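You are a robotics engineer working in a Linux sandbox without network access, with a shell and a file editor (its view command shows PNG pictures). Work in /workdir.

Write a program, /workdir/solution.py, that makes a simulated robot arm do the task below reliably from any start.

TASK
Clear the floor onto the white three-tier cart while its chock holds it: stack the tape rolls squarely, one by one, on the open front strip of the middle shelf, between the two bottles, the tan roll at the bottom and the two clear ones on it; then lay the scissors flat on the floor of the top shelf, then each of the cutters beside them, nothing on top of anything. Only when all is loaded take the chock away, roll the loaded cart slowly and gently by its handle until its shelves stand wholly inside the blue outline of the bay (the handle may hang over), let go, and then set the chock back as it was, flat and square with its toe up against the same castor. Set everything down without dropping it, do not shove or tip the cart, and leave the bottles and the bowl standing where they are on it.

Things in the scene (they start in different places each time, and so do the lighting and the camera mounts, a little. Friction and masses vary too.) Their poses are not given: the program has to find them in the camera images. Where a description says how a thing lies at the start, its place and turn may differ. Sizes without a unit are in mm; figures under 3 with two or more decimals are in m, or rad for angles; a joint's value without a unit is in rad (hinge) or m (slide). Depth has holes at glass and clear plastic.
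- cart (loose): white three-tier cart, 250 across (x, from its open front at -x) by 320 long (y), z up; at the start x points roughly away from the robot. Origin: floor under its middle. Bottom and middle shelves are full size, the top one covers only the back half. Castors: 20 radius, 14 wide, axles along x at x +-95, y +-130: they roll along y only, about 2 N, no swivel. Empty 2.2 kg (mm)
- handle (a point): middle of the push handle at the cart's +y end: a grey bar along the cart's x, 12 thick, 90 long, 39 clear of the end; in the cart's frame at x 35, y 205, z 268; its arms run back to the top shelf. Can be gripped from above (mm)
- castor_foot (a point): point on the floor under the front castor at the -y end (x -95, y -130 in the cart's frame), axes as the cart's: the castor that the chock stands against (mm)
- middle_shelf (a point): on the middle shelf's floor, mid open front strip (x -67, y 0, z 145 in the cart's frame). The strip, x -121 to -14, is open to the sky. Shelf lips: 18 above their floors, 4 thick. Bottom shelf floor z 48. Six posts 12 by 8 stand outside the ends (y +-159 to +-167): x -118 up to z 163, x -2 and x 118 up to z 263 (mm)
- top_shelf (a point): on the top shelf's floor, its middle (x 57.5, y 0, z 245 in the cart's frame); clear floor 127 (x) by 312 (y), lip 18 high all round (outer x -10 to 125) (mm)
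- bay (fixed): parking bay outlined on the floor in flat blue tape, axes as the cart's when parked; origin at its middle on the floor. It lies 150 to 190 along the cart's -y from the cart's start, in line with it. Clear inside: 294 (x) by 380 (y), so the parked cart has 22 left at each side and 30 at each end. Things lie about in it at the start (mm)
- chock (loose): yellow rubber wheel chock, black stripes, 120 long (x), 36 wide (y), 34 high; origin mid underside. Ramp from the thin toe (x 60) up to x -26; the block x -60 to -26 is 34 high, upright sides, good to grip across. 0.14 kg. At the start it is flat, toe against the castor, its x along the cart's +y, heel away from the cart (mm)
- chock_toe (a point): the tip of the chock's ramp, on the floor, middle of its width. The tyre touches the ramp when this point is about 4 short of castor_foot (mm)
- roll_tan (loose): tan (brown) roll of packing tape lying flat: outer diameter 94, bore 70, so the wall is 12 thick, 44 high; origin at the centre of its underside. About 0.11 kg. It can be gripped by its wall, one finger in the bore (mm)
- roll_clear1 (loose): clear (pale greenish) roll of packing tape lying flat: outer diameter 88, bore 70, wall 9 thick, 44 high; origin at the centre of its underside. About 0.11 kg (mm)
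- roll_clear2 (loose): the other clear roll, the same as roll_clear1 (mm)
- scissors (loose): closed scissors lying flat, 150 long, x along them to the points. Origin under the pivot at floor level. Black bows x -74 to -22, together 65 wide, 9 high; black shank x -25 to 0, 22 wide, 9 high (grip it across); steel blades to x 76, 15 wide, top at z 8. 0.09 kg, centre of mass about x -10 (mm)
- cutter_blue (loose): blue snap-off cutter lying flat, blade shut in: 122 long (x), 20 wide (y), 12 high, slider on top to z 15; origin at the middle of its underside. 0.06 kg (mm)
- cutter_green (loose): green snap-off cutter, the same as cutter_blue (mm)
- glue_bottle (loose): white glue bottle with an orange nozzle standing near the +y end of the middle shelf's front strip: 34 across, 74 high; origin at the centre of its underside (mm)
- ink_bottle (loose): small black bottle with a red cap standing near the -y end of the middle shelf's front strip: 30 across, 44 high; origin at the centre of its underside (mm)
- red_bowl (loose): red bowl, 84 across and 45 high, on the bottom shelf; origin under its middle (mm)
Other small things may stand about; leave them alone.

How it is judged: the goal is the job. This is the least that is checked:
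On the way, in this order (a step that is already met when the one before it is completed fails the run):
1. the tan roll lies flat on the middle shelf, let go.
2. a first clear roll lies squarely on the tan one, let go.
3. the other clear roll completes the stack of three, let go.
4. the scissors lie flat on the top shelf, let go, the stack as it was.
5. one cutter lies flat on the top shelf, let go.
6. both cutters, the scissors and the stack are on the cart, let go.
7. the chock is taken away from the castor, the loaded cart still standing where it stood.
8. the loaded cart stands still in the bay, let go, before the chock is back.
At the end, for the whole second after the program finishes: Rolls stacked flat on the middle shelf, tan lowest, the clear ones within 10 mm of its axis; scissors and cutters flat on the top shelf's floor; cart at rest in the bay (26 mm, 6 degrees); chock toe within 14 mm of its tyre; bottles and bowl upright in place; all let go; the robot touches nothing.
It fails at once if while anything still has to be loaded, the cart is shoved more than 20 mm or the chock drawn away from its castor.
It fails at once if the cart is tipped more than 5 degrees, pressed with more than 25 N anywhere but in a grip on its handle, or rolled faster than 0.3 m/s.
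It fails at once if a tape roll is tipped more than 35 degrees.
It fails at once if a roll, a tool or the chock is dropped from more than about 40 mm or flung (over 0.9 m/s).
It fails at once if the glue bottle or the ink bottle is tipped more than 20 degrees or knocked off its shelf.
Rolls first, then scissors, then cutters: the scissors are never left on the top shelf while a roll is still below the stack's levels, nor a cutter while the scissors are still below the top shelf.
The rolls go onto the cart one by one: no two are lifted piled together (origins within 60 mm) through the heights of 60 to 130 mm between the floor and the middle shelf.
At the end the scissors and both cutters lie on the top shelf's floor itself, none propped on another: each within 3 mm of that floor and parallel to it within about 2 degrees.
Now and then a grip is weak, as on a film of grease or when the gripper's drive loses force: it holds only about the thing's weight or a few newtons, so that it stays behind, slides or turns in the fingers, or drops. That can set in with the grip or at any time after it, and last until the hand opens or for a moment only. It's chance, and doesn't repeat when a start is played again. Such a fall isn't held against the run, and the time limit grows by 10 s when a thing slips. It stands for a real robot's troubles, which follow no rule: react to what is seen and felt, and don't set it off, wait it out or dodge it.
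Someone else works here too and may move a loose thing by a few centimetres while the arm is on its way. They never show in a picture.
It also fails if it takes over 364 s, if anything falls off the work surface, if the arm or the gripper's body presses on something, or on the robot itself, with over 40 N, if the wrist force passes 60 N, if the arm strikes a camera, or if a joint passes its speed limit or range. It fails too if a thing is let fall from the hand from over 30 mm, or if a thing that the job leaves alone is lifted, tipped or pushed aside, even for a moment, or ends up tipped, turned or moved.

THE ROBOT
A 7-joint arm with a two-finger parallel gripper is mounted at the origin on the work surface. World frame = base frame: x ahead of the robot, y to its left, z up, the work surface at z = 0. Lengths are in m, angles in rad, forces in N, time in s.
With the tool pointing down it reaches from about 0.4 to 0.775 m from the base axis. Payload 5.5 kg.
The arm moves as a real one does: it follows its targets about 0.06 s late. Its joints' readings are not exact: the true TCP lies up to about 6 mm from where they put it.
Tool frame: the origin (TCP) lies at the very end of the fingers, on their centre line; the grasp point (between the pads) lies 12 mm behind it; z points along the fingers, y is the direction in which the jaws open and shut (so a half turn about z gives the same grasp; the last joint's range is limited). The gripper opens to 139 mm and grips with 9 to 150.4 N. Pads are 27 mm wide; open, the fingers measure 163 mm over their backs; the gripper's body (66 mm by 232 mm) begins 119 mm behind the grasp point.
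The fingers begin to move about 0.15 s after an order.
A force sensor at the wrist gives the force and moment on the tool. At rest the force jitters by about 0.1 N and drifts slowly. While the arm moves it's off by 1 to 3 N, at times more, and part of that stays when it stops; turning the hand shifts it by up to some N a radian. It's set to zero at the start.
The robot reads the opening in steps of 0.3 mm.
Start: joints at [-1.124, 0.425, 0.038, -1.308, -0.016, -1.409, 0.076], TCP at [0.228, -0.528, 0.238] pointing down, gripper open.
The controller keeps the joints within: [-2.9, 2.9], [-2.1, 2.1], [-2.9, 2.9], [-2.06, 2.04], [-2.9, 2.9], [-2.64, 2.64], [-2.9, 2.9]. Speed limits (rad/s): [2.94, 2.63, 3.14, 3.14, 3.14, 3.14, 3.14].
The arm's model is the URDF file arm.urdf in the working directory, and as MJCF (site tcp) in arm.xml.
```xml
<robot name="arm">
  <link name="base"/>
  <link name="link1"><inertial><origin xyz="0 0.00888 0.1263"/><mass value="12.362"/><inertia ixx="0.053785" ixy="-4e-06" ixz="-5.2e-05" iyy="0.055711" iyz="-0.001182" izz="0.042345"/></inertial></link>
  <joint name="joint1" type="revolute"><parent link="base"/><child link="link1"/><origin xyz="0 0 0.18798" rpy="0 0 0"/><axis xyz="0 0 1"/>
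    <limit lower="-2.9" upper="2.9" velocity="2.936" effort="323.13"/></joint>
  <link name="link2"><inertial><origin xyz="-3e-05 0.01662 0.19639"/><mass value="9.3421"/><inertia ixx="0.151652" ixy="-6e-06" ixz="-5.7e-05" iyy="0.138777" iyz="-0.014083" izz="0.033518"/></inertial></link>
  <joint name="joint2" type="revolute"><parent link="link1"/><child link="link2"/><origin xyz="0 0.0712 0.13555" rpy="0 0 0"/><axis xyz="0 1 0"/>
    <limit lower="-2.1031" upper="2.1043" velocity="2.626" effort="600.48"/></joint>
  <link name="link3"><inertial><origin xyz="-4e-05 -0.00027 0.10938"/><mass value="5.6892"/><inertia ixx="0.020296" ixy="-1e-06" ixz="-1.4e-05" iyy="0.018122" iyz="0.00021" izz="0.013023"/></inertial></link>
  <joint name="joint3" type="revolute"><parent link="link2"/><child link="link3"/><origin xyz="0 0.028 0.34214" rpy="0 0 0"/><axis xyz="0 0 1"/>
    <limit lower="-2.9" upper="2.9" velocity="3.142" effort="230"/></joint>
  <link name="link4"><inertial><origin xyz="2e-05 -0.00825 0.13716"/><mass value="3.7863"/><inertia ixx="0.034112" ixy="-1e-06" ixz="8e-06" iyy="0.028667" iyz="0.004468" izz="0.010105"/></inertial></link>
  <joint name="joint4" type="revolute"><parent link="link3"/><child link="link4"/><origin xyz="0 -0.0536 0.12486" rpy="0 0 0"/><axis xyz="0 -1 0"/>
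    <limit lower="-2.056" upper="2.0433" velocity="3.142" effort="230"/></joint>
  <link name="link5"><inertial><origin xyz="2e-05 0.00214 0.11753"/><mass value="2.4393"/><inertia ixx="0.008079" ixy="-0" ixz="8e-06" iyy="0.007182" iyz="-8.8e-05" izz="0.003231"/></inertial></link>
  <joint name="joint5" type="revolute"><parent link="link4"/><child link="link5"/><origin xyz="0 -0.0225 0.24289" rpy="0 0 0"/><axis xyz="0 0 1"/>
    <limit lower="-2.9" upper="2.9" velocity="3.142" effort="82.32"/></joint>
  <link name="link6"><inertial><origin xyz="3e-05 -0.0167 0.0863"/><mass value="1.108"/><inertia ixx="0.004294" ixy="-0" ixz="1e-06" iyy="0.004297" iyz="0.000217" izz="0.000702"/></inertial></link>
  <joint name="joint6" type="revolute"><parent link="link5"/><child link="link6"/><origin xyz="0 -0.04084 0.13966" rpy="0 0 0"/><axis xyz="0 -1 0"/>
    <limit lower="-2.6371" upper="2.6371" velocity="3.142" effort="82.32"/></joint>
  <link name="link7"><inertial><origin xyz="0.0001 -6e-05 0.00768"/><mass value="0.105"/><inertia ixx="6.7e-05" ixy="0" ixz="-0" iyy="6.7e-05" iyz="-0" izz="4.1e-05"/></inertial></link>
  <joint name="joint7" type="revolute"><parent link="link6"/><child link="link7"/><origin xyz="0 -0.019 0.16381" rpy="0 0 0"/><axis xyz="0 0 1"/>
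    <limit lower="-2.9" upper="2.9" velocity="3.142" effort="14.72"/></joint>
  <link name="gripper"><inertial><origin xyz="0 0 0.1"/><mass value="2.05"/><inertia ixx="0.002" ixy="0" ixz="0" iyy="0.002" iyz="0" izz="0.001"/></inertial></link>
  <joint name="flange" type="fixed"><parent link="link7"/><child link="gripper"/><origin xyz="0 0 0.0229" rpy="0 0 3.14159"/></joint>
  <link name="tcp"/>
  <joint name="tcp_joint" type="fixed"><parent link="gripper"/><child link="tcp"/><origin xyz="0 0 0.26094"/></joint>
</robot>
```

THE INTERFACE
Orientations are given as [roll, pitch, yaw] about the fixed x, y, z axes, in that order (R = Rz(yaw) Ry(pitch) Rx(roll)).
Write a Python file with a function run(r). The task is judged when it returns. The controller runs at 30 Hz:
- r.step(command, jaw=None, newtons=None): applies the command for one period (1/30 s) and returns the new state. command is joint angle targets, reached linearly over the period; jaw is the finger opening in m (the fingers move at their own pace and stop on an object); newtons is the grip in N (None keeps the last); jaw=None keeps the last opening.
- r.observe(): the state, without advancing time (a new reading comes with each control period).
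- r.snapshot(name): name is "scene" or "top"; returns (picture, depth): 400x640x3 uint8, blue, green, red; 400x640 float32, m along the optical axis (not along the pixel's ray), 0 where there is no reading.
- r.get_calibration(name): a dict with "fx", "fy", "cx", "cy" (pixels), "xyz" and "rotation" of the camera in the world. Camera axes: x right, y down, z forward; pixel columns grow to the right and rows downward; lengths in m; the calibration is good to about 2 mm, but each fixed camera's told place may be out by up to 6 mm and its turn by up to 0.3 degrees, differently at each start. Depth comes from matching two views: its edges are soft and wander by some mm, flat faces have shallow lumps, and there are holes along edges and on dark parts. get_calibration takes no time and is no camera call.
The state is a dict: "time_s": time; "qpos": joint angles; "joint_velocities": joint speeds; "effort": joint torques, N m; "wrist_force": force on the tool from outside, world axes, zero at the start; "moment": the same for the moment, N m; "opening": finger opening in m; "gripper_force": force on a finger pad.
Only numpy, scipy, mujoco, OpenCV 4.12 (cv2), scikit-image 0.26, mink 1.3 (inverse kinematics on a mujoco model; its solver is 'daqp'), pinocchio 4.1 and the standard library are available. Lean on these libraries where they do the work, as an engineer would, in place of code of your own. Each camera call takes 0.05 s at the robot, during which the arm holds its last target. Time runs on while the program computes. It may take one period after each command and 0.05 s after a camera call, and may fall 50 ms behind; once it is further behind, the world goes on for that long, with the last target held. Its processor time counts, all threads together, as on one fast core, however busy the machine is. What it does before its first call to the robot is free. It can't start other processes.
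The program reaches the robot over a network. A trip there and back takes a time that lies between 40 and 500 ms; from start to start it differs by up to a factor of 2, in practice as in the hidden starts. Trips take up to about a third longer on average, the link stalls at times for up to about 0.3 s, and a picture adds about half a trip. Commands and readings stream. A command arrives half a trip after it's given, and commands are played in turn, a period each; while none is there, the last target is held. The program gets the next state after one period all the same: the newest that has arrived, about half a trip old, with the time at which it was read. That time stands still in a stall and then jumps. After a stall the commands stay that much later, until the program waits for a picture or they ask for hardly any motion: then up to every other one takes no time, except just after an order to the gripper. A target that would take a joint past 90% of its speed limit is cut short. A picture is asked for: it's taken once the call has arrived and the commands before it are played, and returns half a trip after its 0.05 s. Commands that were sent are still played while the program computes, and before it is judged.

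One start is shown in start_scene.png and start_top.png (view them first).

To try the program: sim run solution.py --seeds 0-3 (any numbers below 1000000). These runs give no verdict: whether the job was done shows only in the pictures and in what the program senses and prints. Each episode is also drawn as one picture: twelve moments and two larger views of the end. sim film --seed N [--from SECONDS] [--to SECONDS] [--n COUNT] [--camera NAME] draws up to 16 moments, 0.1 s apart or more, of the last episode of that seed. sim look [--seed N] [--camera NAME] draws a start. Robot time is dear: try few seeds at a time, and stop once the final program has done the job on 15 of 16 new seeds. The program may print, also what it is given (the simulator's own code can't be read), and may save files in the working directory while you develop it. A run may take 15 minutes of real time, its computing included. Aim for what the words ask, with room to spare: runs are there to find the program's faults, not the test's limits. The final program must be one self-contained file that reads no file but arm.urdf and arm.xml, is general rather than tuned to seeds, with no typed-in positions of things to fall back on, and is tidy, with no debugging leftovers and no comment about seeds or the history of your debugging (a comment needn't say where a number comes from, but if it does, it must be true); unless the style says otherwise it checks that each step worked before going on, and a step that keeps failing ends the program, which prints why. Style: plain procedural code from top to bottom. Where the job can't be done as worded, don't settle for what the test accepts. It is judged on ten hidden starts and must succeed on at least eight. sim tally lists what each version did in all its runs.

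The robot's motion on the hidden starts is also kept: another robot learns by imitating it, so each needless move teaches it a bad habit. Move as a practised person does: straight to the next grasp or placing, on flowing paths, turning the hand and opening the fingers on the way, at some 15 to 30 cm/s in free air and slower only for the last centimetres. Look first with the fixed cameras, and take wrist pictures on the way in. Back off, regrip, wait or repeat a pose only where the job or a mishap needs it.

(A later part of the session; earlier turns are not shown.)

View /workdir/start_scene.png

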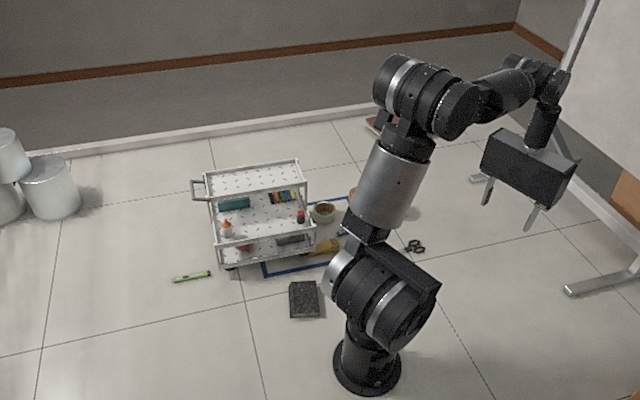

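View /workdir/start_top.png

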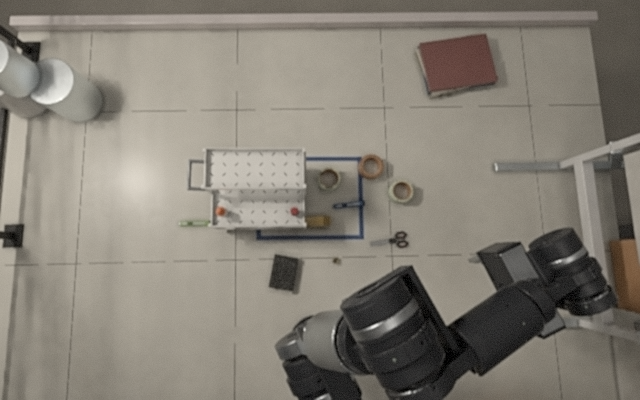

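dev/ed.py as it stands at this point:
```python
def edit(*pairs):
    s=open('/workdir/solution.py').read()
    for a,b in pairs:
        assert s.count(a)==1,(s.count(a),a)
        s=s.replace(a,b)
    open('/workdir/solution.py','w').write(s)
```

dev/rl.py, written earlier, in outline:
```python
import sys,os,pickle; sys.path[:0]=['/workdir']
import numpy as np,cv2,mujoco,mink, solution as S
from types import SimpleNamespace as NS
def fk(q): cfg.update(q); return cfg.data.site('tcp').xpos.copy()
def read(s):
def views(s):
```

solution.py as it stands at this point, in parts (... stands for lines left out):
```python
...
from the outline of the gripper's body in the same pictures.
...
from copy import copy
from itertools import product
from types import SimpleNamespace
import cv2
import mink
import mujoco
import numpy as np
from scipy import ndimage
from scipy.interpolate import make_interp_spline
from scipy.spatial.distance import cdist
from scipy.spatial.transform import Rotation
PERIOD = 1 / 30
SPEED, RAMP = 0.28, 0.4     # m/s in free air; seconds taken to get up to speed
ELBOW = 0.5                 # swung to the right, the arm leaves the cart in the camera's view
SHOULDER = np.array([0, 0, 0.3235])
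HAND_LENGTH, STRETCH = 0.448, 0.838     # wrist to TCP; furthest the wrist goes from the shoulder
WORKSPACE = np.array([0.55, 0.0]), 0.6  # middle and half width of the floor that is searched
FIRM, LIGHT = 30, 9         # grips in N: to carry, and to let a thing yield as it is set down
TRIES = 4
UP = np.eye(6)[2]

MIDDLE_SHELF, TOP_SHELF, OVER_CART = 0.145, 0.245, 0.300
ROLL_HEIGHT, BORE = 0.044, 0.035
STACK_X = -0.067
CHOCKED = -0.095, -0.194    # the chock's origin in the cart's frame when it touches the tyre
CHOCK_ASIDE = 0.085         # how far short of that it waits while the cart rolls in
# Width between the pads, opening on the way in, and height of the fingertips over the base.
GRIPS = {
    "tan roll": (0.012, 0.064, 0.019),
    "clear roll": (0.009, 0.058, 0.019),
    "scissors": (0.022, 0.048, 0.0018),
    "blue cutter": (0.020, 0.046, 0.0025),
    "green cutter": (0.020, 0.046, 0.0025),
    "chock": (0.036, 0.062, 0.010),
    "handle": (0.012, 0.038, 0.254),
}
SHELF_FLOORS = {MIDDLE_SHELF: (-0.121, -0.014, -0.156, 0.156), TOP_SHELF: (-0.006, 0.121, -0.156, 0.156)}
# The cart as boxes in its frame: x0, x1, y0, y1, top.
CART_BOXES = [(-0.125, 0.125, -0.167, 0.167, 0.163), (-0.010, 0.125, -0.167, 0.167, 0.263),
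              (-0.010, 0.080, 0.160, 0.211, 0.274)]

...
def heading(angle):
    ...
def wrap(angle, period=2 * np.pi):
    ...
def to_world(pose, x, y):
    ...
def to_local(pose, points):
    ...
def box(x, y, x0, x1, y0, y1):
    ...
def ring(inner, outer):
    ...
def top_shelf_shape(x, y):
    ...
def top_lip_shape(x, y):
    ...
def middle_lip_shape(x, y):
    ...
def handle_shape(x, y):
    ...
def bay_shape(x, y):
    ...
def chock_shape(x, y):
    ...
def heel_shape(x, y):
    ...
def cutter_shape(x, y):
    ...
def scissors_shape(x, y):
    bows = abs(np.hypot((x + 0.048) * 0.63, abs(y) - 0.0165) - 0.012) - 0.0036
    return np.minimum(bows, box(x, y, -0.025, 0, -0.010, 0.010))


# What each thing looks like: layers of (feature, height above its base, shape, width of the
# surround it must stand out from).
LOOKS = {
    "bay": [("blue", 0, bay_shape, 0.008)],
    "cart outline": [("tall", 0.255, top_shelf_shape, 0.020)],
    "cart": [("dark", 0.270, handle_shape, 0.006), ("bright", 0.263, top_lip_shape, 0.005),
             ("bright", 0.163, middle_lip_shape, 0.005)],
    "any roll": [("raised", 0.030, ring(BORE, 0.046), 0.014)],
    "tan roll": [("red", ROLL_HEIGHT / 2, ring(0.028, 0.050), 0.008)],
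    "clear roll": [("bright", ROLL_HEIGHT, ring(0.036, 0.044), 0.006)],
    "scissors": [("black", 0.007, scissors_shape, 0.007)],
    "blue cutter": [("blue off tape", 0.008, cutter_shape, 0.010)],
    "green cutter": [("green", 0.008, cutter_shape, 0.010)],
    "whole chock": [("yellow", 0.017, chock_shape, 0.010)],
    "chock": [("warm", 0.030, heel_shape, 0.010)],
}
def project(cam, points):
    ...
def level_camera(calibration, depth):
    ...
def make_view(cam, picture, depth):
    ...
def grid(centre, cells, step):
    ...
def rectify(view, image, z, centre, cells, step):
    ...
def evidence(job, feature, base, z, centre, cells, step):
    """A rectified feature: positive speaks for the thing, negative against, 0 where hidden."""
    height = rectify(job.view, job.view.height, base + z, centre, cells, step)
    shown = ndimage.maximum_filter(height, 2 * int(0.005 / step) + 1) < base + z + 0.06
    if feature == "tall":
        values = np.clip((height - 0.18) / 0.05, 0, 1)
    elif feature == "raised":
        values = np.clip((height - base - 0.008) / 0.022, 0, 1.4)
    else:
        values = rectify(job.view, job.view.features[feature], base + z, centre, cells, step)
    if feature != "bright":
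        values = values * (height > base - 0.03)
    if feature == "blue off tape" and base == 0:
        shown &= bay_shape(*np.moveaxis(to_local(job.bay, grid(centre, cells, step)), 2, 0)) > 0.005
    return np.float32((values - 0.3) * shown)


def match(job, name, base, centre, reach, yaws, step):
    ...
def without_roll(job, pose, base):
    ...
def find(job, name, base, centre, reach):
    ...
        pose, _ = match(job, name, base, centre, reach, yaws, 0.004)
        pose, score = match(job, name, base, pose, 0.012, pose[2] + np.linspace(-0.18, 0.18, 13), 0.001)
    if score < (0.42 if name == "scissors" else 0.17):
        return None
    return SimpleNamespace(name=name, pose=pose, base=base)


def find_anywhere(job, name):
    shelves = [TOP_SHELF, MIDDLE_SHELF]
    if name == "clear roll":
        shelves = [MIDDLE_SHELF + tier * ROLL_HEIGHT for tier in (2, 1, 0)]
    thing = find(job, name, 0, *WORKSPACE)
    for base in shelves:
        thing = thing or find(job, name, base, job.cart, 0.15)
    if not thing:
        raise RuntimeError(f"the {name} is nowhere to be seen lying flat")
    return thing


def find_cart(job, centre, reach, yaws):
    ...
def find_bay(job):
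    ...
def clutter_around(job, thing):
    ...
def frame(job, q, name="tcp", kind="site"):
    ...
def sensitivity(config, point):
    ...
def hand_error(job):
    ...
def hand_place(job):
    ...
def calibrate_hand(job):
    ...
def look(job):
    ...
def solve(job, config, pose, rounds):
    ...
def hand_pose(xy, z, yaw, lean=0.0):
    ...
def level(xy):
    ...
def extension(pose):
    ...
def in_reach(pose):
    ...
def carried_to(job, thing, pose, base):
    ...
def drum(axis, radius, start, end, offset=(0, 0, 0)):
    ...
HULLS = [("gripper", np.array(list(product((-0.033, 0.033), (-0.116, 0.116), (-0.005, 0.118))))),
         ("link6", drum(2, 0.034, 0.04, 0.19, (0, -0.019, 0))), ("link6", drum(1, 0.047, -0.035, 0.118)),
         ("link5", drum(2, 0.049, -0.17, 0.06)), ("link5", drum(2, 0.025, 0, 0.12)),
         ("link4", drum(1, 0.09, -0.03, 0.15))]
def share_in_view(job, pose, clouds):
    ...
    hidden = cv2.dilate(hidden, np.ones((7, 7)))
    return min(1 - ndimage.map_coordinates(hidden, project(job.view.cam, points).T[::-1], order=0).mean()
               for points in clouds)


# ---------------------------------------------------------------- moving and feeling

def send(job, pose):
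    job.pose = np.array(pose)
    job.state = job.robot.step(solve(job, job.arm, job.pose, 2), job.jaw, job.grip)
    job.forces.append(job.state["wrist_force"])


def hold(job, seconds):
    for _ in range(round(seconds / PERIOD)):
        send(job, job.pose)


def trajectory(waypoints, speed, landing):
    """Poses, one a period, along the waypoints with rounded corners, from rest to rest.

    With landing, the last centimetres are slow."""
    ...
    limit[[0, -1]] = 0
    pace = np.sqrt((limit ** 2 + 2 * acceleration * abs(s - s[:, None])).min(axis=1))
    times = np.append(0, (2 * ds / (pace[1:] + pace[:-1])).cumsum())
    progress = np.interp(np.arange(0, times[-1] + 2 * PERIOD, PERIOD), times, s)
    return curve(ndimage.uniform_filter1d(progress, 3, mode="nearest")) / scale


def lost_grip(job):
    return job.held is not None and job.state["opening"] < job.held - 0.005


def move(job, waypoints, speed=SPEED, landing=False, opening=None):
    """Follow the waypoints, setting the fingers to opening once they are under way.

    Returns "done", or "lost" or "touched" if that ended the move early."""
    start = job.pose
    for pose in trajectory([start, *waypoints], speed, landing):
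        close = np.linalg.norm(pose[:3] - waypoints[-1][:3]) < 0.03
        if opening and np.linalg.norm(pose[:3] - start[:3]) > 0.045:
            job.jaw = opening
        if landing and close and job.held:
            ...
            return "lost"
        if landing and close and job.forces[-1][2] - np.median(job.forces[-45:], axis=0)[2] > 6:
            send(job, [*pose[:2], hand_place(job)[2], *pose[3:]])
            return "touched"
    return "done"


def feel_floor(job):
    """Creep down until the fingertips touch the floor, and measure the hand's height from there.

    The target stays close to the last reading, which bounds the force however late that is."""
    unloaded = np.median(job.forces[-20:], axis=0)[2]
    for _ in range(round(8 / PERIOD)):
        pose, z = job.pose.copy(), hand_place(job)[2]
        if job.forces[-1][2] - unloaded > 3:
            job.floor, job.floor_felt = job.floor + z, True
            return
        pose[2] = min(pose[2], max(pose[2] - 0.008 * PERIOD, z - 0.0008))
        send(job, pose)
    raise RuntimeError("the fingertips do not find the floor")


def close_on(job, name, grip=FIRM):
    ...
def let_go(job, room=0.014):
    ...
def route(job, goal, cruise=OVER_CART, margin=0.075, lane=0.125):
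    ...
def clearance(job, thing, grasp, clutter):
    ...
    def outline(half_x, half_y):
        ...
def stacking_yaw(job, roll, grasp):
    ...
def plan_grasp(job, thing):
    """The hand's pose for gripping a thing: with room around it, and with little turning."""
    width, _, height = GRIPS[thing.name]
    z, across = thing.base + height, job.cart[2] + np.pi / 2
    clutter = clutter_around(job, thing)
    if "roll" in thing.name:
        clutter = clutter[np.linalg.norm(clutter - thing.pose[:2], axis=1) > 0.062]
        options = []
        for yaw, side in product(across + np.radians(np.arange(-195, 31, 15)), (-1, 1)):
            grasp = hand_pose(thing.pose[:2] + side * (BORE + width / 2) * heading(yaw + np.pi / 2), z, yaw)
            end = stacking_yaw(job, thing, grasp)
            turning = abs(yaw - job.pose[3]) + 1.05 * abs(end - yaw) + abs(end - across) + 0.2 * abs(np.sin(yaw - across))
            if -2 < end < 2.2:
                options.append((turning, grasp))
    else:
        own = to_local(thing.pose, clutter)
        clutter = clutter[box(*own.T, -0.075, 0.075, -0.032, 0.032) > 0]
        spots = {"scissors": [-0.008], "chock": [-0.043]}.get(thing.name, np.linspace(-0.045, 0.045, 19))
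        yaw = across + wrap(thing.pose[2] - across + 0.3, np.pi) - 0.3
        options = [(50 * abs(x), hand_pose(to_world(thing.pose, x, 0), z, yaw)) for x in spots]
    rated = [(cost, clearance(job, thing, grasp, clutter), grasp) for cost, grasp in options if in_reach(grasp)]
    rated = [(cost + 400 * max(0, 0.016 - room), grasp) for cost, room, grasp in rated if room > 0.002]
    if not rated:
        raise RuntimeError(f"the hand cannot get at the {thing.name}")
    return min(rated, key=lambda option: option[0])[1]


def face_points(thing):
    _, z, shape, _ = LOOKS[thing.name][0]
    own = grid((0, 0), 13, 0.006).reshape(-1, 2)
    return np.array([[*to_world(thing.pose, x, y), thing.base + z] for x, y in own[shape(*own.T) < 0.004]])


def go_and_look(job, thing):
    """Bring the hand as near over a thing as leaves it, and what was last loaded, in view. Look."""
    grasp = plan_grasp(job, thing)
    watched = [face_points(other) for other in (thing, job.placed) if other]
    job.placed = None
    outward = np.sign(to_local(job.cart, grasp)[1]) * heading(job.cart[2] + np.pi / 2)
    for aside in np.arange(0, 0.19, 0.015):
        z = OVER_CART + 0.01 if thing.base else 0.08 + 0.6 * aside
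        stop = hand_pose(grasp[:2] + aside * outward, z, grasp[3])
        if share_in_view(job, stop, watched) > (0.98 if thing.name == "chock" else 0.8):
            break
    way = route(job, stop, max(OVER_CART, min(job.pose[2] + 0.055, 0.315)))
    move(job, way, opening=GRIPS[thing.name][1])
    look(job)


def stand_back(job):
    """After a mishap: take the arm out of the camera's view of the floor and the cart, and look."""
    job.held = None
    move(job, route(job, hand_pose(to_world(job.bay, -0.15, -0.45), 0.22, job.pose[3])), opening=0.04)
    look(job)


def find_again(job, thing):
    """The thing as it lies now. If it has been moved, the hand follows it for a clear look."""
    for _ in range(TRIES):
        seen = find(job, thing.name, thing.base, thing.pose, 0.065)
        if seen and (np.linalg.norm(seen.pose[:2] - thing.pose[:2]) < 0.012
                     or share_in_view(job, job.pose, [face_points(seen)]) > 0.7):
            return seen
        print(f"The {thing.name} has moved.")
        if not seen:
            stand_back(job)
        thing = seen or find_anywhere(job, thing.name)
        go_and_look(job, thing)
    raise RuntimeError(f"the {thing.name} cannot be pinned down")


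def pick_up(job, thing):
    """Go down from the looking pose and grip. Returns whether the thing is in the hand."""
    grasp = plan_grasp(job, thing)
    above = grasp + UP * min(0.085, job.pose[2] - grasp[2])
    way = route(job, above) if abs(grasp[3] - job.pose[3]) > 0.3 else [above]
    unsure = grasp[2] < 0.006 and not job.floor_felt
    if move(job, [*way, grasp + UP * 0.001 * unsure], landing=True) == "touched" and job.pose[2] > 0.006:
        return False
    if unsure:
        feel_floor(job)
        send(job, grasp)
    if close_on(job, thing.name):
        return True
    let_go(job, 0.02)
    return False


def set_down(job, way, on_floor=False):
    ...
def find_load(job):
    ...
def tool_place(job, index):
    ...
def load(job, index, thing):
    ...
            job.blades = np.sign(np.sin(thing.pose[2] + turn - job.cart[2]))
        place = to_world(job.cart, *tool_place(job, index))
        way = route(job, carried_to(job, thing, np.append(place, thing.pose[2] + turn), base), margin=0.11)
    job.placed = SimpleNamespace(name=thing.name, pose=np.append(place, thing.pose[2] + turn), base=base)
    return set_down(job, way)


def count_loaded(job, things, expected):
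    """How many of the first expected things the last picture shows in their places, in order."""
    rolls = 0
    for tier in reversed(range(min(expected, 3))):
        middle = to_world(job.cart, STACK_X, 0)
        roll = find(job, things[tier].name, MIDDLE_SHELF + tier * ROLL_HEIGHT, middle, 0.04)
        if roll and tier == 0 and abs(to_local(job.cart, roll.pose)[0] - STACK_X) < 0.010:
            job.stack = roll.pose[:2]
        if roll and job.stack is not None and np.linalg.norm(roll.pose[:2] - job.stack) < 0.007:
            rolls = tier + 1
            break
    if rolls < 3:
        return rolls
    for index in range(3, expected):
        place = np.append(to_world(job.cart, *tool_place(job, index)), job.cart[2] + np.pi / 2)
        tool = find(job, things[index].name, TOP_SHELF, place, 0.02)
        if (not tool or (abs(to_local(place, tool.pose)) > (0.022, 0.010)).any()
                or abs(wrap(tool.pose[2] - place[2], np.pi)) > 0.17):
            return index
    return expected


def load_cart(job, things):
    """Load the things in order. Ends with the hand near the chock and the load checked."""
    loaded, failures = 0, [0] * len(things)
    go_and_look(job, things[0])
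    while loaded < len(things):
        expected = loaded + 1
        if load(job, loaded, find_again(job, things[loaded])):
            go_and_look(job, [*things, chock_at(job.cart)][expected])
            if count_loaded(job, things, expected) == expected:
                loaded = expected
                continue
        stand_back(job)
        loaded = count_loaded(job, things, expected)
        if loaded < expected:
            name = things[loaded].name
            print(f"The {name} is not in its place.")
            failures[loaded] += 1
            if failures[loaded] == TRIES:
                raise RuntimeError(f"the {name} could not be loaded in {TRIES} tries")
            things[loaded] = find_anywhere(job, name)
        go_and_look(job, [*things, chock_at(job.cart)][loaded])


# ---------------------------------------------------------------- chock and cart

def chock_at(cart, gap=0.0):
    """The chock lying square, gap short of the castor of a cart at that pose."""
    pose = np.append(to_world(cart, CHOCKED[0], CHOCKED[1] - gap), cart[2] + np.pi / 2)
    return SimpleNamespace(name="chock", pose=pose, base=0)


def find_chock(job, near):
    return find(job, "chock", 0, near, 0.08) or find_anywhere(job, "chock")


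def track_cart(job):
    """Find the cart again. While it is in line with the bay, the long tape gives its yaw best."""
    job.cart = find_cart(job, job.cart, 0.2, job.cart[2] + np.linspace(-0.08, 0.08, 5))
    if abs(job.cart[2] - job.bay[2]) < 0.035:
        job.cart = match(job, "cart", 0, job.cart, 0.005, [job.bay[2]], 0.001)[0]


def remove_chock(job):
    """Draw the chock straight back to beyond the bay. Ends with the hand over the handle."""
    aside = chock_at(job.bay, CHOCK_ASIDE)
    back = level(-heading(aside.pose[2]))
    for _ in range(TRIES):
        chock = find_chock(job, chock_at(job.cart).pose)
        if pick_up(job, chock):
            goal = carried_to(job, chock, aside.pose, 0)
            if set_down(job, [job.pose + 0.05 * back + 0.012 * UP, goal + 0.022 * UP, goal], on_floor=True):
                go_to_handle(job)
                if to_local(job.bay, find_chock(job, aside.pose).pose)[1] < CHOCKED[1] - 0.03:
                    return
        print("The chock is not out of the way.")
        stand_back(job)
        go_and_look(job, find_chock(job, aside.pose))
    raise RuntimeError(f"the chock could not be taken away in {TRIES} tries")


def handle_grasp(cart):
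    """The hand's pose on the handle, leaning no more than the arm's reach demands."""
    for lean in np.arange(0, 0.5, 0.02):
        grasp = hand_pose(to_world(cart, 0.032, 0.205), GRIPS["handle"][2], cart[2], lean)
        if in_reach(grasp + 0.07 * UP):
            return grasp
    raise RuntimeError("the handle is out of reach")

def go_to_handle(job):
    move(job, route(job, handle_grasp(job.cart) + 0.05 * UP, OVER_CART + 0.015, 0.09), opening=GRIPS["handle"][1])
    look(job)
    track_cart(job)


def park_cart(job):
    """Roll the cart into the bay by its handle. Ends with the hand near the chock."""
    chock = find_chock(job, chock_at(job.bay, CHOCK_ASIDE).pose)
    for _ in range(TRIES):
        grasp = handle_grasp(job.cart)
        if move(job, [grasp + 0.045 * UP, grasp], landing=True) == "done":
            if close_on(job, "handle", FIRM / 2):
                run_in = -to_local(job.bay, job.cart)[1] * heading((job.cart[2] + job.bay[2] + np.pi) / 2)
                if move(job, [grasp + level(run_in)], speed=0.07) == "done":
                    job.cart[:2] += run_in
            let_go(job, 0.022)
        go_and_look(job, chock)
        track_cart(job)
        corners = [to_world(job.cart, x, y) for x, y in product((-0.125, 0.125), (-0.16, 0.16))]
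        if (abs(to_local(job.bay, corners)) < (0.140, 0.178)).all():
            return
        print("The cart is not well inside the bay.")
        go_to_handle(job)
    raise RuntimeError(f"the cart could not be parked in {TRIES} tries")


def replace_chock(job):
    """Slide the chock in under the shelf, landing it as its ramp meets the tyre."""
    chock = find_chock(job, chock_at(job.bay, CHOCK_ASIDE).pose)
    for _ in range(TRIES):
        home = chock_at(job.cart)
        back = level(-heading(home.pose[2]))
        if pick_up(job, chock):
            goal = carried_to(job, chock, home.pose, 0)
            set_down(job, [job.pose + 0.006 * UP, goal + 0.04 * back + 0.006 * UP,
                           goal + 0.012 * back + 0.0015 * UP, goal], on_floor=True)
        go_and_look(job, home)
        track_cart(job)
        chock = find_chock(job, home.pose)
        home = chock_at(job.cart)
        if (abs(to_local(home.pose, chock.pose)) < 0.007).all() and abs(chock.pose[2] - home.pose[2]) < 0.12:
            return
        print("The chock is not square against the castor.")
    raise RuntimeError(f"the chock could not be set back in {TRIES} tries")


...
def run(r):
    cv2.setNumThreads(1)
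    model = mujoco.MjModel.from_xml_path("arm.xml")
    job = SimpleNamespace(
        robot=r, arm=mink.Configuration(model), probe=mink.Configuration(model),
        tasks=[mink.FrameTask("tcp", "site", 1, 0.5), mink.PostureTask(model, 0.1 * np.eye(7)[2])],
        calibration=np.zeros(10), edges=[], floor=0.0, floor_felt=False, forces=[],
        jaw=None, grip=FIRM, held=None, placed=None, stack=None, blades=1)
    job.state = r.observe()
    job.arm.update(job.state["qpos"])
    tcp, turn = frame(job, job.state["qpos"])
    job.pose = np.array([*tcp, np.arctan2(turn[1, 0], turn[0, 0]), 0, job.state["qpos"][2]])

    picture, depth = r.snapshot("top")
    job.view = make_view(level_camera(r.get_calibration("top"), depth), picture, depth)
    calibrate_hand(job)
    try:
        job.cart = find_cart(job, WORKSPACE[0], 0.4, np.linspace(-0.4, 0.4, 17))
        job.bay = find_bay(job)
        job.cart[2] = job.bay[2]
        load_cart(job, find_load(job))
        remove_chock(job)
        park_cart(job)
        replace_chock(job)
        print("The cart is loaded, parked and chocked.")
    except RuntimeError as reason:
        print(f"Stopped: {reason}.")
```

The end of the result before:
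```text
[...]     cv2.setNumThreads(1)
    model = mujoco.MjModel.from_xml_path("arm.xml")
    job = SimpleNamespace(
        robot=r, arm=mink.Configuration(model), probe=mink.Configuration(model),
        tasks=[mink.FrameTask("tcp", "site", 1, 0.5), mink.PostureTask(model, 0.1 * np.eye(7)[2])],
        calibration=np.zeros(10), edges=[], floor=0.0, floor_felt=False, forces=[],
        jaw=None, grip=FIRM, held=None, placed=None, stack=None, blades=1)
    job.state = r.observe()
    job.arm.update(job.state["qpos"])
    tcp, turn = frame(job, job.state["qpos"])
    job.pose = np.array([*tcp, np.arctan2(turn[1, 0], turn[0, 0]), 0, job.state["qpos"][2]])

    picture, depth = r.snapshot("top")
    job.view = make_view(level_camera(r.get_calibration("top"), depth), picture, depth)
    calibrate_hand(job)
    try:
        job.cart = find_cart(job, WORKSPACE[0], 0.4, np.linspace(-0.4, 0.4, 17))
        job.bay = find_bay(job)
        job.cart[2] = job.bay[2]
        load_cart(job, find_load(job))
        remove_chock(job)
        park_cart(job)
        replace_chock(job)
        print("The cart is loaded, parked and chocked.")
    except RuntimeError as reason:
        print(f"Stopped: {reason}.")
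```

```bash
cd /workdir/dev; python - <<'E'
from ed import edit
import re
def func(name,new):
    s=open('/workdir/solution.py').read()
    m=re.search(r'(?ms)^def %s\(.*?(?=\n\n\n|\Z)'%name,s); open('/workdir/solution.py','w').write(s[:m.start()]+new.strip('\n')+s[m.end():])
func('find','''
def match_roll(job, name, base, centre, reach):
    """Rings come from the depth; the rim's height and tint say which roll it is, and where."""
    pose, score = match(job, "any roll", base, centre, reach, [0], 0.003)
    if score < 0.38:
        return pose, 0
    rim = np.array([[*pose[:2] + 0.041 * heading(angle), base + 0.035] for angle in np.arange(0, 6.28, 0.1)])
    height, tint = (np.median(ndimage.map_coordinates(image, project(job.view.cam, rim).T[::-1], order=1))
                    for image in (job.view.height, job.view.features["greenish"]))
    if (tint > 0.008) != (name == "clear roll") or not 0.012 < height - base < 0.052:
        return match_roll(without_roll(job, pose, base), name, base, centre, reach)
    return match(job, name, base, pose, 0.008, [0], 0.001)


def match_chock(job, name, base, centre, reach):
    """The heel gives the place. With the toe under the cart, only a plain turn counts as one."""
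    square = job.cart[2] + np.pi / 2
    pose, _ = match(job, "whole chock", base, centre, reach, square + np.linspace(-1.5, 1.5, 21), 0.004)
    if to_local(job.cart, pose)[1] < -0.25:
        pose, _ = match(job, "whole chock", base, pose, 0.006, pose[2] + np.linspace(-0.12, 0.12, 9), 0.002)
        return match(job, name, base, pose, 0.02, [pose[2]], 0.001)
    turned, score = match(job, name, base, pose, 0.04, pose[2] + np.linspace(-0.45, 0.45, 13), 0.002)
    straight, straight_score = match(job, name, base, pose, 0.04, [square], 0.002)
    pose = turned if score > 1.12 * straight_score else straight
    return match(job, name, base, pose, 0.004, [pose[2]], 0.001)


def match_tool(job, name, base, centre, reach):
    yaws = np.arange(0, 2 * np.pi if name == "scissors" else np.pi, np.pi / 12)
    pose, _ = match(job, name, base, centre, reach, yaws, 0.004)
    return match(job, name, base, pose, 0.012, pose[2] + np.linspace(-0.18, 0.18, 13), 0.001)


def find(job, name, base, centre, reach):
    """A loose thing lying flat at height base within reach of centre, or None."""
    matcher = match_roll if "roll" in name else match_chock if name == "chock" else match_tool
    pose, score = matcher(job, name, base, centre, reach)
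    if score < (0.38 if name == "scissors" else 0.12 if "cutter" in name else 0.17):
        return None
    return SimpleNamespace(name=name, pose=pose, base=base)
''')
func('find_anywhere','''
def find_on_floor(job, name):
    thing = find(job, name, 0, *WORKSPACE)
    if not thing:
        raise RuntimeError(f"no {name} to be seen lying flat")
    return thing
''')
func('send','''
def send(job, pose):
    job.pose = np.array(pose)
    state = job.robot.step(solve(job, job.arm, job.pose, 2), job.jaw, job.grip)
    if state["time_s"] > job.state["time_s"]:
        job.forces.append(state["wrist_force"][2])
    job.state = state
    if job.held and job.grip == FIRM and state["gripper_force"] < 0.45 * FIRM:
        job.slackened = True
''')
func('lost_grip','''
def lost_grip(job):
    return job.held is not None and job.state["opening"] < job.held - 0.005


def upward_force(job, readings=1):
    """By how much the last readings of the wrist's upward force all exceed its recent level."""
    return min(job.forces[-readings:]) - np.median(job.forces[-45:])
''')
func('feel_floor','''
def creep_down(job, lowest):
    """Sink slowly until something bears the hand, or to the height lowest. Returns whether it did.

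    The target stays close to the last reading, which bounds the force however late that is."""
    for _ in range(round(10 / PERIOD)):
        pose, z = job.pose.copy(), hand_place(job)[2]
        if upward_force(job) > 3:
            send(job, [*pose[:2], z, *pose[3:]])
            return True
        if pose[2] <= lowest or lost_grip(job):
            break
        pose[2] = min(pose[2], max(pose[2] - 0.008 * PERIOD, z - 0.0008))
        send(job, pose)
    return False


def feel_floor(job):
    """Touch the floor with the fingertips, and measure the hand's height from there."""
    if not creep_down(job, -0.012):
        raise RuntimeError("the fingertips do not find the floor")
    job.floor, job.floor_felt = job.pose[2], True
''')
func('close_on','''
def close_on(job, name):
    """Shut the fingers. Returns whether they stopped at the thing's width."""
    job.grip, job.slackened = FIRM, False
    if name == "handle":    # the cart is heavy: a finger that met the bar at full pace would jolt it
        job.grip = FIRM / 2
        for job.jaw in np.linspace(0.028, 0.009, 14):
            send(job, job.pose)
        hold(job, 0.1)
    job.jaw = 0.0
    hold(job, 0.3)
    for _ in range(round(2 / PERIOD)):
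        before = job.state
        send(job, job.pose)
        opening = job.state["opening"]
        still = job.state["time_s"] > before["time_s"] and abs(opening - before["opening"]) < 0.0004
        if opening < 0.003 or still and job.state["gripper_force"] > 1:
            break
    if -0.004 < opening - GRIPS[name][0] < 0.008:
        job.held = min(opening, GRIPS[name][0])
    return job.held is not None
'''.replace('''for job.jaw in np.linspace(0.028, 0.009, 14):
''','''for jaw in np.linspace(0.028, 0.009, 14):
            job.jaw = jaw
'''))
func('set_down','''
def set_down(job, way, play=0.0):
    """Carry the held thing along way and let go of it. Returns whether it stayed in the hand.

    The arm is very stiff, so it stops a hair above the surface instead of pressing on it.
    On the cart, play is how far the thing can have slid down the pads: if the grip slackened
    on the way, that much of the descent is felt for."""
    goal = way[-1] + 0.001 * UP
    outcome = move(job, [*way[:-1], goal], landing=True, play=play)
    if outcome == "lost":
        return False
    if outcome != "done" and play:
        hold(job, 0.2)
        move(job, [np.array([*goal[:2], job.pose[2], *goal[3:]])], speed=0.04)
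        creep_down(job, goal[2])
    elif outcome != "done":     # on the floor the light grip lets a sagging thing right itself
        move(job, [goal], speed=0.04)
    let_go(job)
    return True
''')
func('move','''
def move(job, waypoints, speed=SPEED, landing=False, opening=None, play=0.0):
    """Follow the waypoints, setting the fingers to opening once they are under way.

    Returns "done", or what ended the move early: "lost" (the held thing), "touched" (while
    landing) or "wary" (play above the end, after the grip slackened)."""
    start, end = job.pose, waypoints[-1]
    for pose in trajectory([start, *waypoints], speed, landing):
        close = landing and np.linalg.norm(pose[:3] - end[:3]) < 0.04
        if opening and np.linalg.norm(pose[:3] - start[:3]) > 0.045:
            job.jaw = opening
        if close and job.held:
            job.grip = LIGHT
            if job.slackened and pose[2] < end[2] + play:
                return "wary"
        stride = pose - job.pose
        send(job, pose)
        if lost_grip(job):
            job.held = None
            for share in np.linspace(0.85, 0, 6):
                send(job, job.pose + share * stride)
            return "lost"
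        if close and upward_force(job, 2) > 5:
            send(job, [*pose[:2], hand_place(job)[2] + 0.0005, *pose[3:]])
            return "touched"
    job.jaw = opening or job.jaw
    return "done"
''')
func('route','''
def drawn_in(pose):
    """The pose, moved towards the robot if the arm cannot stretch that far."""
    while extension(pose) > STRETCH and pose[0] > 0:
        pose = pose + level((-0.002, 0))
    return pose


def route(job, goal, cruise=OVER_CART, margin=0.075, lane=0.125):
    """Waypoints from the hand's pose to goal that cross the cart at the height cruise.

    The hand is at that height from margin off the cart's ends, which it passes at a cart x
    of no more than lane, in front of the handle. It turns only with its body clear of the cart."""
    ends = to_local(job.cart, [job.pose, goal])
    sides = [np.sign(y) * (abs(y) > 0.167) for y in ends[:, 1]]
    if sides[0] == sides[1] != 0 and abs(goal[3] - job.pose[3]) < 0.3 and max(goal[2], job.pose[2]) < TOP_SHELF:
        return [job.pose + UP * max(0, 0.07 - job.pose[2]), goal]
    halves = []
    for pose, (x, y), other, side in zip((job.pose, goal), ends, ends[::-1], sides):
        points = [(x, y, max(pose[2], cruise))]
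        if side and pose[2] < TOP_SHELF:
            gate = side * (0.167 + margin)
            near = abs(y) < 0.3 or side > 0
            points = [(x, side * max(abs(y) + 0.015 * near, 0.25), max(pose[2], 0.16 if near else 0.1))]
            if sides[0] != sides[1]:
                gate_x = x + (other[0] - x) * np.clip((gate - y) / (other[1] - y), 0, 1)
                points.append((min(gate_x, lane, -0.075 if side > 0 else lane), gate, cruise))
        halves.append([hand_pose(to_world(job.cart, x, y), z, *pose[3:5]) for x, y, z in points])
    way = np.array(halves[0] + halves[1][::-1])
    gone = np.append(0, np.linalg.norm(np.diff(way[:, :3], axis=0), axis=1).cumsum() + 1e-9)
    way[:, 3:5] = job.pose[3:5] + (goal - job.pose)[3:5] * (gone / gone[-1])[:, None]
    return [*map(drawn_in, way), goal]
''')
func('load','''
def stack_roll(job, tier, roll):
    """Carry the gripped roll along the front strip to its tier. Returns whether it stayed held."""
    inward = level(heading(job.cart[2]))
    base = MIDDLE_SHELF + tier * ROLL_HEIGHT
    place = job.stack if tier else to_world(job.cart, STACK_X, 0)
    pose = np.append(place, roll.pose[2] + stacking_yaw(job, roll, job.pose) - job.pose[3])
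    job.placed = SimpleNamespace(name=roll.name, pose=pose, base=base)
    goal = carried_to(job, roll, pose, base)
    overhang = (to_local(job.cart, [roll.pose, pose]) - to_local(job.cart, [job.pose, goal])).max(axis=0)
    under_shelf = to_local(job.cart, roll.pose)[0] - STACK_X
    if roll.base and under_shelf > 0.008:
        if move(job, [job.pose + 0.004 * UP - under_shelf * inward], speed=0.05) == "lost":
            return False
    way = route(job, goal, max(base + 0.055, 0.24), 0.1 + max(overhang[1], 0), STACK_X - 0.02 - overhang[0])
    way[-2] = way[-2] - 0.004 * inward
    if tier == 0:       # the strip is a close fit, and here the camera sees the hand well
        if move(job, [*way[:-1], goal + 0.04 * UP - 0.004 * inward]) == "lost":
            return False
        look(job)
        way = [goal + 0.025 * UP, goal]
    return set_down(job, way, play=0.018)


def lay_tool(job, index, tool):
    """Carry the gripped tool to its place on the top shelf. Returns whether it stayed held."""
    yaw = tool.pose[2] + job.cart[2] + np.pi / 2 - job.pose[3]
    if tool.name == "scissors":
        job.blades = np.sign(np.sin(yaw - job.cart[2]))
    pose = np.append(to_world(job.cart, *tool_place(job, index)), yaw)
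    job.placed = SimpleNamespace(name=tool.name, pose=pose, base=TOP_SHELF)
    return set_down(job, route(job, carried_to(job, tool, pose, TOP_SHELF), margin=0.11), play=0.008)
''')
func('count_loaded','''
def count_stacked(job, things, expected):
    """How many rolls the last picture shows squarely stacked, going by the uppermost."""
    for tier in reversed(range(min(expected, 3))):
        roll = find(job, things[tier].name, MIDDLE_SHELF + tier * ROLL_HEIGHT, to_world(job.cart, STACK_X, 0), 0.04)
        if roll and tier:
            return tier + int(np.linalg.norm(roll.pose[:2] - job.stack) < 0.007)
        if roll:
            job.stack = roll.pose[:2]
            return int(abs(to_local(job.cart, roll.pose)[0] - STACK_X) < 0.010)
    return 0


def count_loaded(job, things, expected):
    """How many of the first expected things the last picture shows in their places, in order."""
    rolls = count_stacked(job, things, expected)
    if rolls < 3:
        return rolls
    for index in range(3, expected):
        place = np.append(to_world(job.cart, *tool_place(job, index)), job.cart[2] + np.pi / 2)
        tool = find(job, things[index].name, TOP_SHELF, place, 0.02)
        if (not tool or (abs(to_local(place, tool.pose)) > (0.022, 0.010)).any()
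                or abs(wrap(tool.pose[2] - place[2], np.pi)) > 0.17):
            return index
    return expected


def find_stray(job, index, thing):
    """A thing that did not get to its place: on the cart, where it was, or anywhere on the floor."""
    own_level = MIDDLE_SHELF + index * ROLL_HEIGHT if index < 3 else TOP_SHELF
    return (find(job, thing.name, own_level, job.cart, 0.15) or find(job, thing.name, MIDDLE_SHELF, job.cart, 0.15)
            or find(job, thing.name, 0, thing.pose, 0.065) or find_on_floor(job, thing.name))
''')
func('load_cart','''
def load_cart(job, things):
    """Load the things in order. Ends with the hand near the chock and the load checked."""
    loaded, failures = 0, [0] * len(things)
    go_and_look(job, things[0])
    while loaded < len(things):
        expected = loaded + 1
        thing = things[loaded] = find_again(job, things[loaded])
        carry = stack_roll if "roll" in thing.name else lay_tool
        delivered = pick_up(job, thing) and carry(job, loaded, thing)
        if delivered:
            go_and_look(job, [*things, chock_at(job.cart)][expected], job.placed)
            if count_loaded(job, things, expected) == expected:
                loaded = expected
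                continue
        if delivered or thing.base or np.linalg.norm(job.pose[:2] - thing.pose[:2]) > 0.12:
            stand_back(job)
            loaded = count_loaded(job, things, expected)
            if loaded < expected:
                things[loaded] = find_stray(job, loaded, things[loaded])
        if loaded < expected:
            print(f"Not loaded: the {things[loaded].name}.")
            failures[loaded] += 1
            if failures[loaded] == TRIES:
                raise RuntimeError(f"the {things[loaded].name} could not be loaded in {TRIES} tries")
        go_and_look(job, [*things, chock_at(job.cart)][loaded])
''')
func('remove_chock','''
def remove_chock(job):
    """Draw the chock straight back to beyond the bay, and return it. The hand ends over the handle."""
    chock, aside = chock_at(job.cart), chock_at(job.bay, CHOCK_ASIDE)
    back = level(-heading(aside.pose[2]))
    for _ in range(TRIES):
        chock = find_again(job, chock)
        if pick_up(job, chock):
            goal = carried_to(job, chock, aside.pose, 0)
            if set_down(job, [job.pose + 0.05 * back + 0.012 * UP, goal + 0.018 * UP, goal]):
                go_to_handle(job)
                chock = find_on_floor(job, "chock")
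                if to_local(job.bay, chock.pose)[1] < CHOCKED[1] - CHOCK_ASIDE / 2:
                    return chock
        print("The chock is not out of the way.")
        stand_back(job)
        chock = find_on_floor(job, "chock")
        go_and_look(job, chock)
    raise RuntimeError(f"the chock could not be taken away in {TRIES} tries")
'''.replace('''                chock = find_on_floor(job, "chock")''','''                chock = find(job, "chock", 0, aside.pose, 0.065) or find_on_floor(job, "chock")'''))
func('replace_chock','''
def replace_chock(job, chock):
    """Slide the chock in under the shelf, landing it as its ramp meets the tyre."""
    chock = find_again(job, chock)
    for _ in range(TRIES):
        home = chock_at(job.cart)
        back = level(-heading(home.pose[2]))
        if pick_up(job, chock):
            goal = carried_to(job, chock, home.pose, 0)
            way = [job.pose + 0.006 * UP, goal + 0.04 * back + 0.006 * UP, goal + 0.012 * back + 0.0015 * UP, goal]
            if set_down(job, way):
                chock = home
        go_and_look(job, chock)
        chock = find_again(job, chock)
        track_cart(job)
        home = chock_at(job.cart)
        if (abs(to_local(home.pose, chock.pose)) < 0.007).all() and abs(chock.pose[2] - home.pose[2]) < 0.12:
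            return
        print("The chock is not square against the castor.")
    raise RuntimeError(f"the chock could not be set back in {TRIES} tries")
''')
edit(('''def find_chock(job, near):
    return find(job, "chock", 0, near, 0.08) or find_anywhere(job, "chock")


''',''),('''def park_cart(job):''','def park_cart(job, chock):'),('''    chock = find_chock(job, chock_at(job.bay, CHOCK_ASIDE).pose)
''',''),('close_on(job, "handle", FIRM / 2)','close_on(job, "handle")'),
('''        remove_chock(job)
        park_cart(job)
        replace_chock(job)
''','''        chock = remove_chock(job)
        park_cart(job, chock)
        replace_chock(job, chock)
'''),
('''def go_and_look(job, thing):
    """Bring the hand as near over a thing as leaves it, and what was last loaded, in view. Look."""''','''def go_and_look(job, thing, *others):
    """Bring the hand as near over a thing as leaves it and the others in view, and take a picture."""'''),
('''(thing, job.placed) if other]
    job.placed = None
''','''(thing, *others)]
'''),("stop = hand_pose(grasp[:2] + aside * outward, z, grasp[3])","stop = drawn_in(hand_pose(grasp[:2] + aside * outward, z, grasp[3]))"),
('''    job.held = None
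    move(job, route(job, hand_pose(to_world(job.bay, -0.15, -0.45), 0.22, job.pose[3])), opening=0.04)''','''    move(job, route(job, hand_pose(to_world(job.bay, -0.15, -0.45), 0.22, min(job.pose[3], 1.5))), opening=0.04)'''),
('print(f"The {thing.name} has moved.")','print(f"Looking again for the {thing.name}.")'),
('''            turning = abs(yaw - job.pose[3]) + 1.05 * abs(end - yaw) + abs(end - across) + 0.2 * abs(np.sin(yaw - across))
            if -2 < end < 2.2:
                options.append((turning, grasp))
''','''            turning = abs(yaw - job.pose[3]) + 1.05 * abs(end - yaw) + abs(end - across)
            if -2 < end < 2.2:
                options.append((turning + 0.2 * abs(np.sin(yaw - across)), grasp))
'''),("np.arange(-195, 31, 15)","np.arange(-195, 16, 15)"),
("yaw = across + wrap(thing.pose[2] - across + 0.3, np.pi) - 0.3","yaw = 0.5 + wrap(thing.pose[2] - 0.5, np.pi)    # the half turn that suits joint 7's range"),
("-0.095, -0.194    #","-0.095, -0.195    #"),('"handle": (0.012, 0.038','"handle": (0.012, 0.036'),
("    return np.float32((values - 0.3) * shown)","    return np.float32((values - 0.3) * shown)"),
("forces=[],\n        jaw=None, grip=FIRM, held=None,","forces=[0.0],\n        jaw=None, grip=FIRM, held=None, slackened=False,"))
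s=open('../solution.py').read().replace('find_anywhere','find_on_floor'); open('../solution.py','w').write(s)
E
cat > v11.py <<'E'
from rl import *
for s in range(2,11):
    V=views(s); j=job0(V); j.cart[2]=j.bay[2]; o=[]
    for v in V[-4:]:
        j.view=v; S.track_cart(j); t=S.find_on_floor(j,'chock'); o+=[S.to_local(j.cart,t.pose)*1e3,round(np.degrees(t.pose[2]-j.cart[2]))]
    print(s,*o)
    j=job0(V)
    for i in (0,-8,-7,-4):
      j.view=V[i]
      print('    ',i,[(n,b,S.to_local(j.cart,t.pose).round(3).tolist()) for n in('tan roll','clear roll','scissors','blue cutter','green cutter') for b in ((0,.145) if i==-4 else (.145,.245)) if not('roll' in n and b==.245) and (t:=S.find(j,n,b,*((j.cart,.15) if b else S.WORKSPACE)))])
E
python v11.py; awk 'length>120' ../solution.py
```

```text
2 [ -99.4 -196.9] 90 [ -95.2 -446.1] 93 [ -93.8 -283.7] 93 [ -92.2 -200.4] 90
     0 []
     -8 []
     -7 []
     -4 []
3 [ -98.7 -195.6] 90 [ -96.4 -458.7] 93 [ -96.  -285.7] 93 [ -92.7 -195.7] 90
     0 []
     -8 []
     -7 []
     -4 []
4 [ -97.5 -196.3] 90 [ -94.1 -458.7] 92 [ -93.2 -286.2] 92 [ -91.9 -190.9] 90
     0 []
     -8 []
     -7 [('clear roll', 0.145, [-0.06, 0.005])]
     -4 []
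5 [ -97.3 -198.9] 90 [ -94.2 -458. ] 92 [ -93.  -282.8] 92 [ -92.5 -193.8] 90
     0 []
     -8 []
     -7 [('clear roll', 0.145, [-0.058, 0.004])]
     -4 []
6 [ -96.  -171.2] 90 [-100.6 -451.2] 102 [ -99.6 -287.2] 102 [ -93.6 -199.1] 90
     0 []
     -8 []
     -7 []
     -4 []
7 [ -95.4 -196.9] 90 [ -94. -438.] 92 [ -93.9 -285.9] 93 [ -92.5 -193.8] 90
     0 []
     -8 []
     -7 []
     -4 []
8 [ -96.2 -198.8] 90 [ -92.2 -459.2] 92 [ -92.9 -279. ] 92 [ -92.1 -195. ] 90
     0 []
     -8 []
     -7 []
     -4 [('clear roll', 0.145, [-0.063, 0.004])]
9 [ -96.4 -197.1] 90 [ -94.6 -441.4] 92 [ -95.9 -282.2] 92 [ -92.3 -196.3] 90
     0 []
     -8 []
     -7 []
     -4 []
10 [ 56.4 274.7] 8 [ -94.4 -469.1] 93 [ -94.  -282.8] 93 [ -93.1 -194.6] 90
     0 []
     -8 []
     -7 []
     -4 []
```

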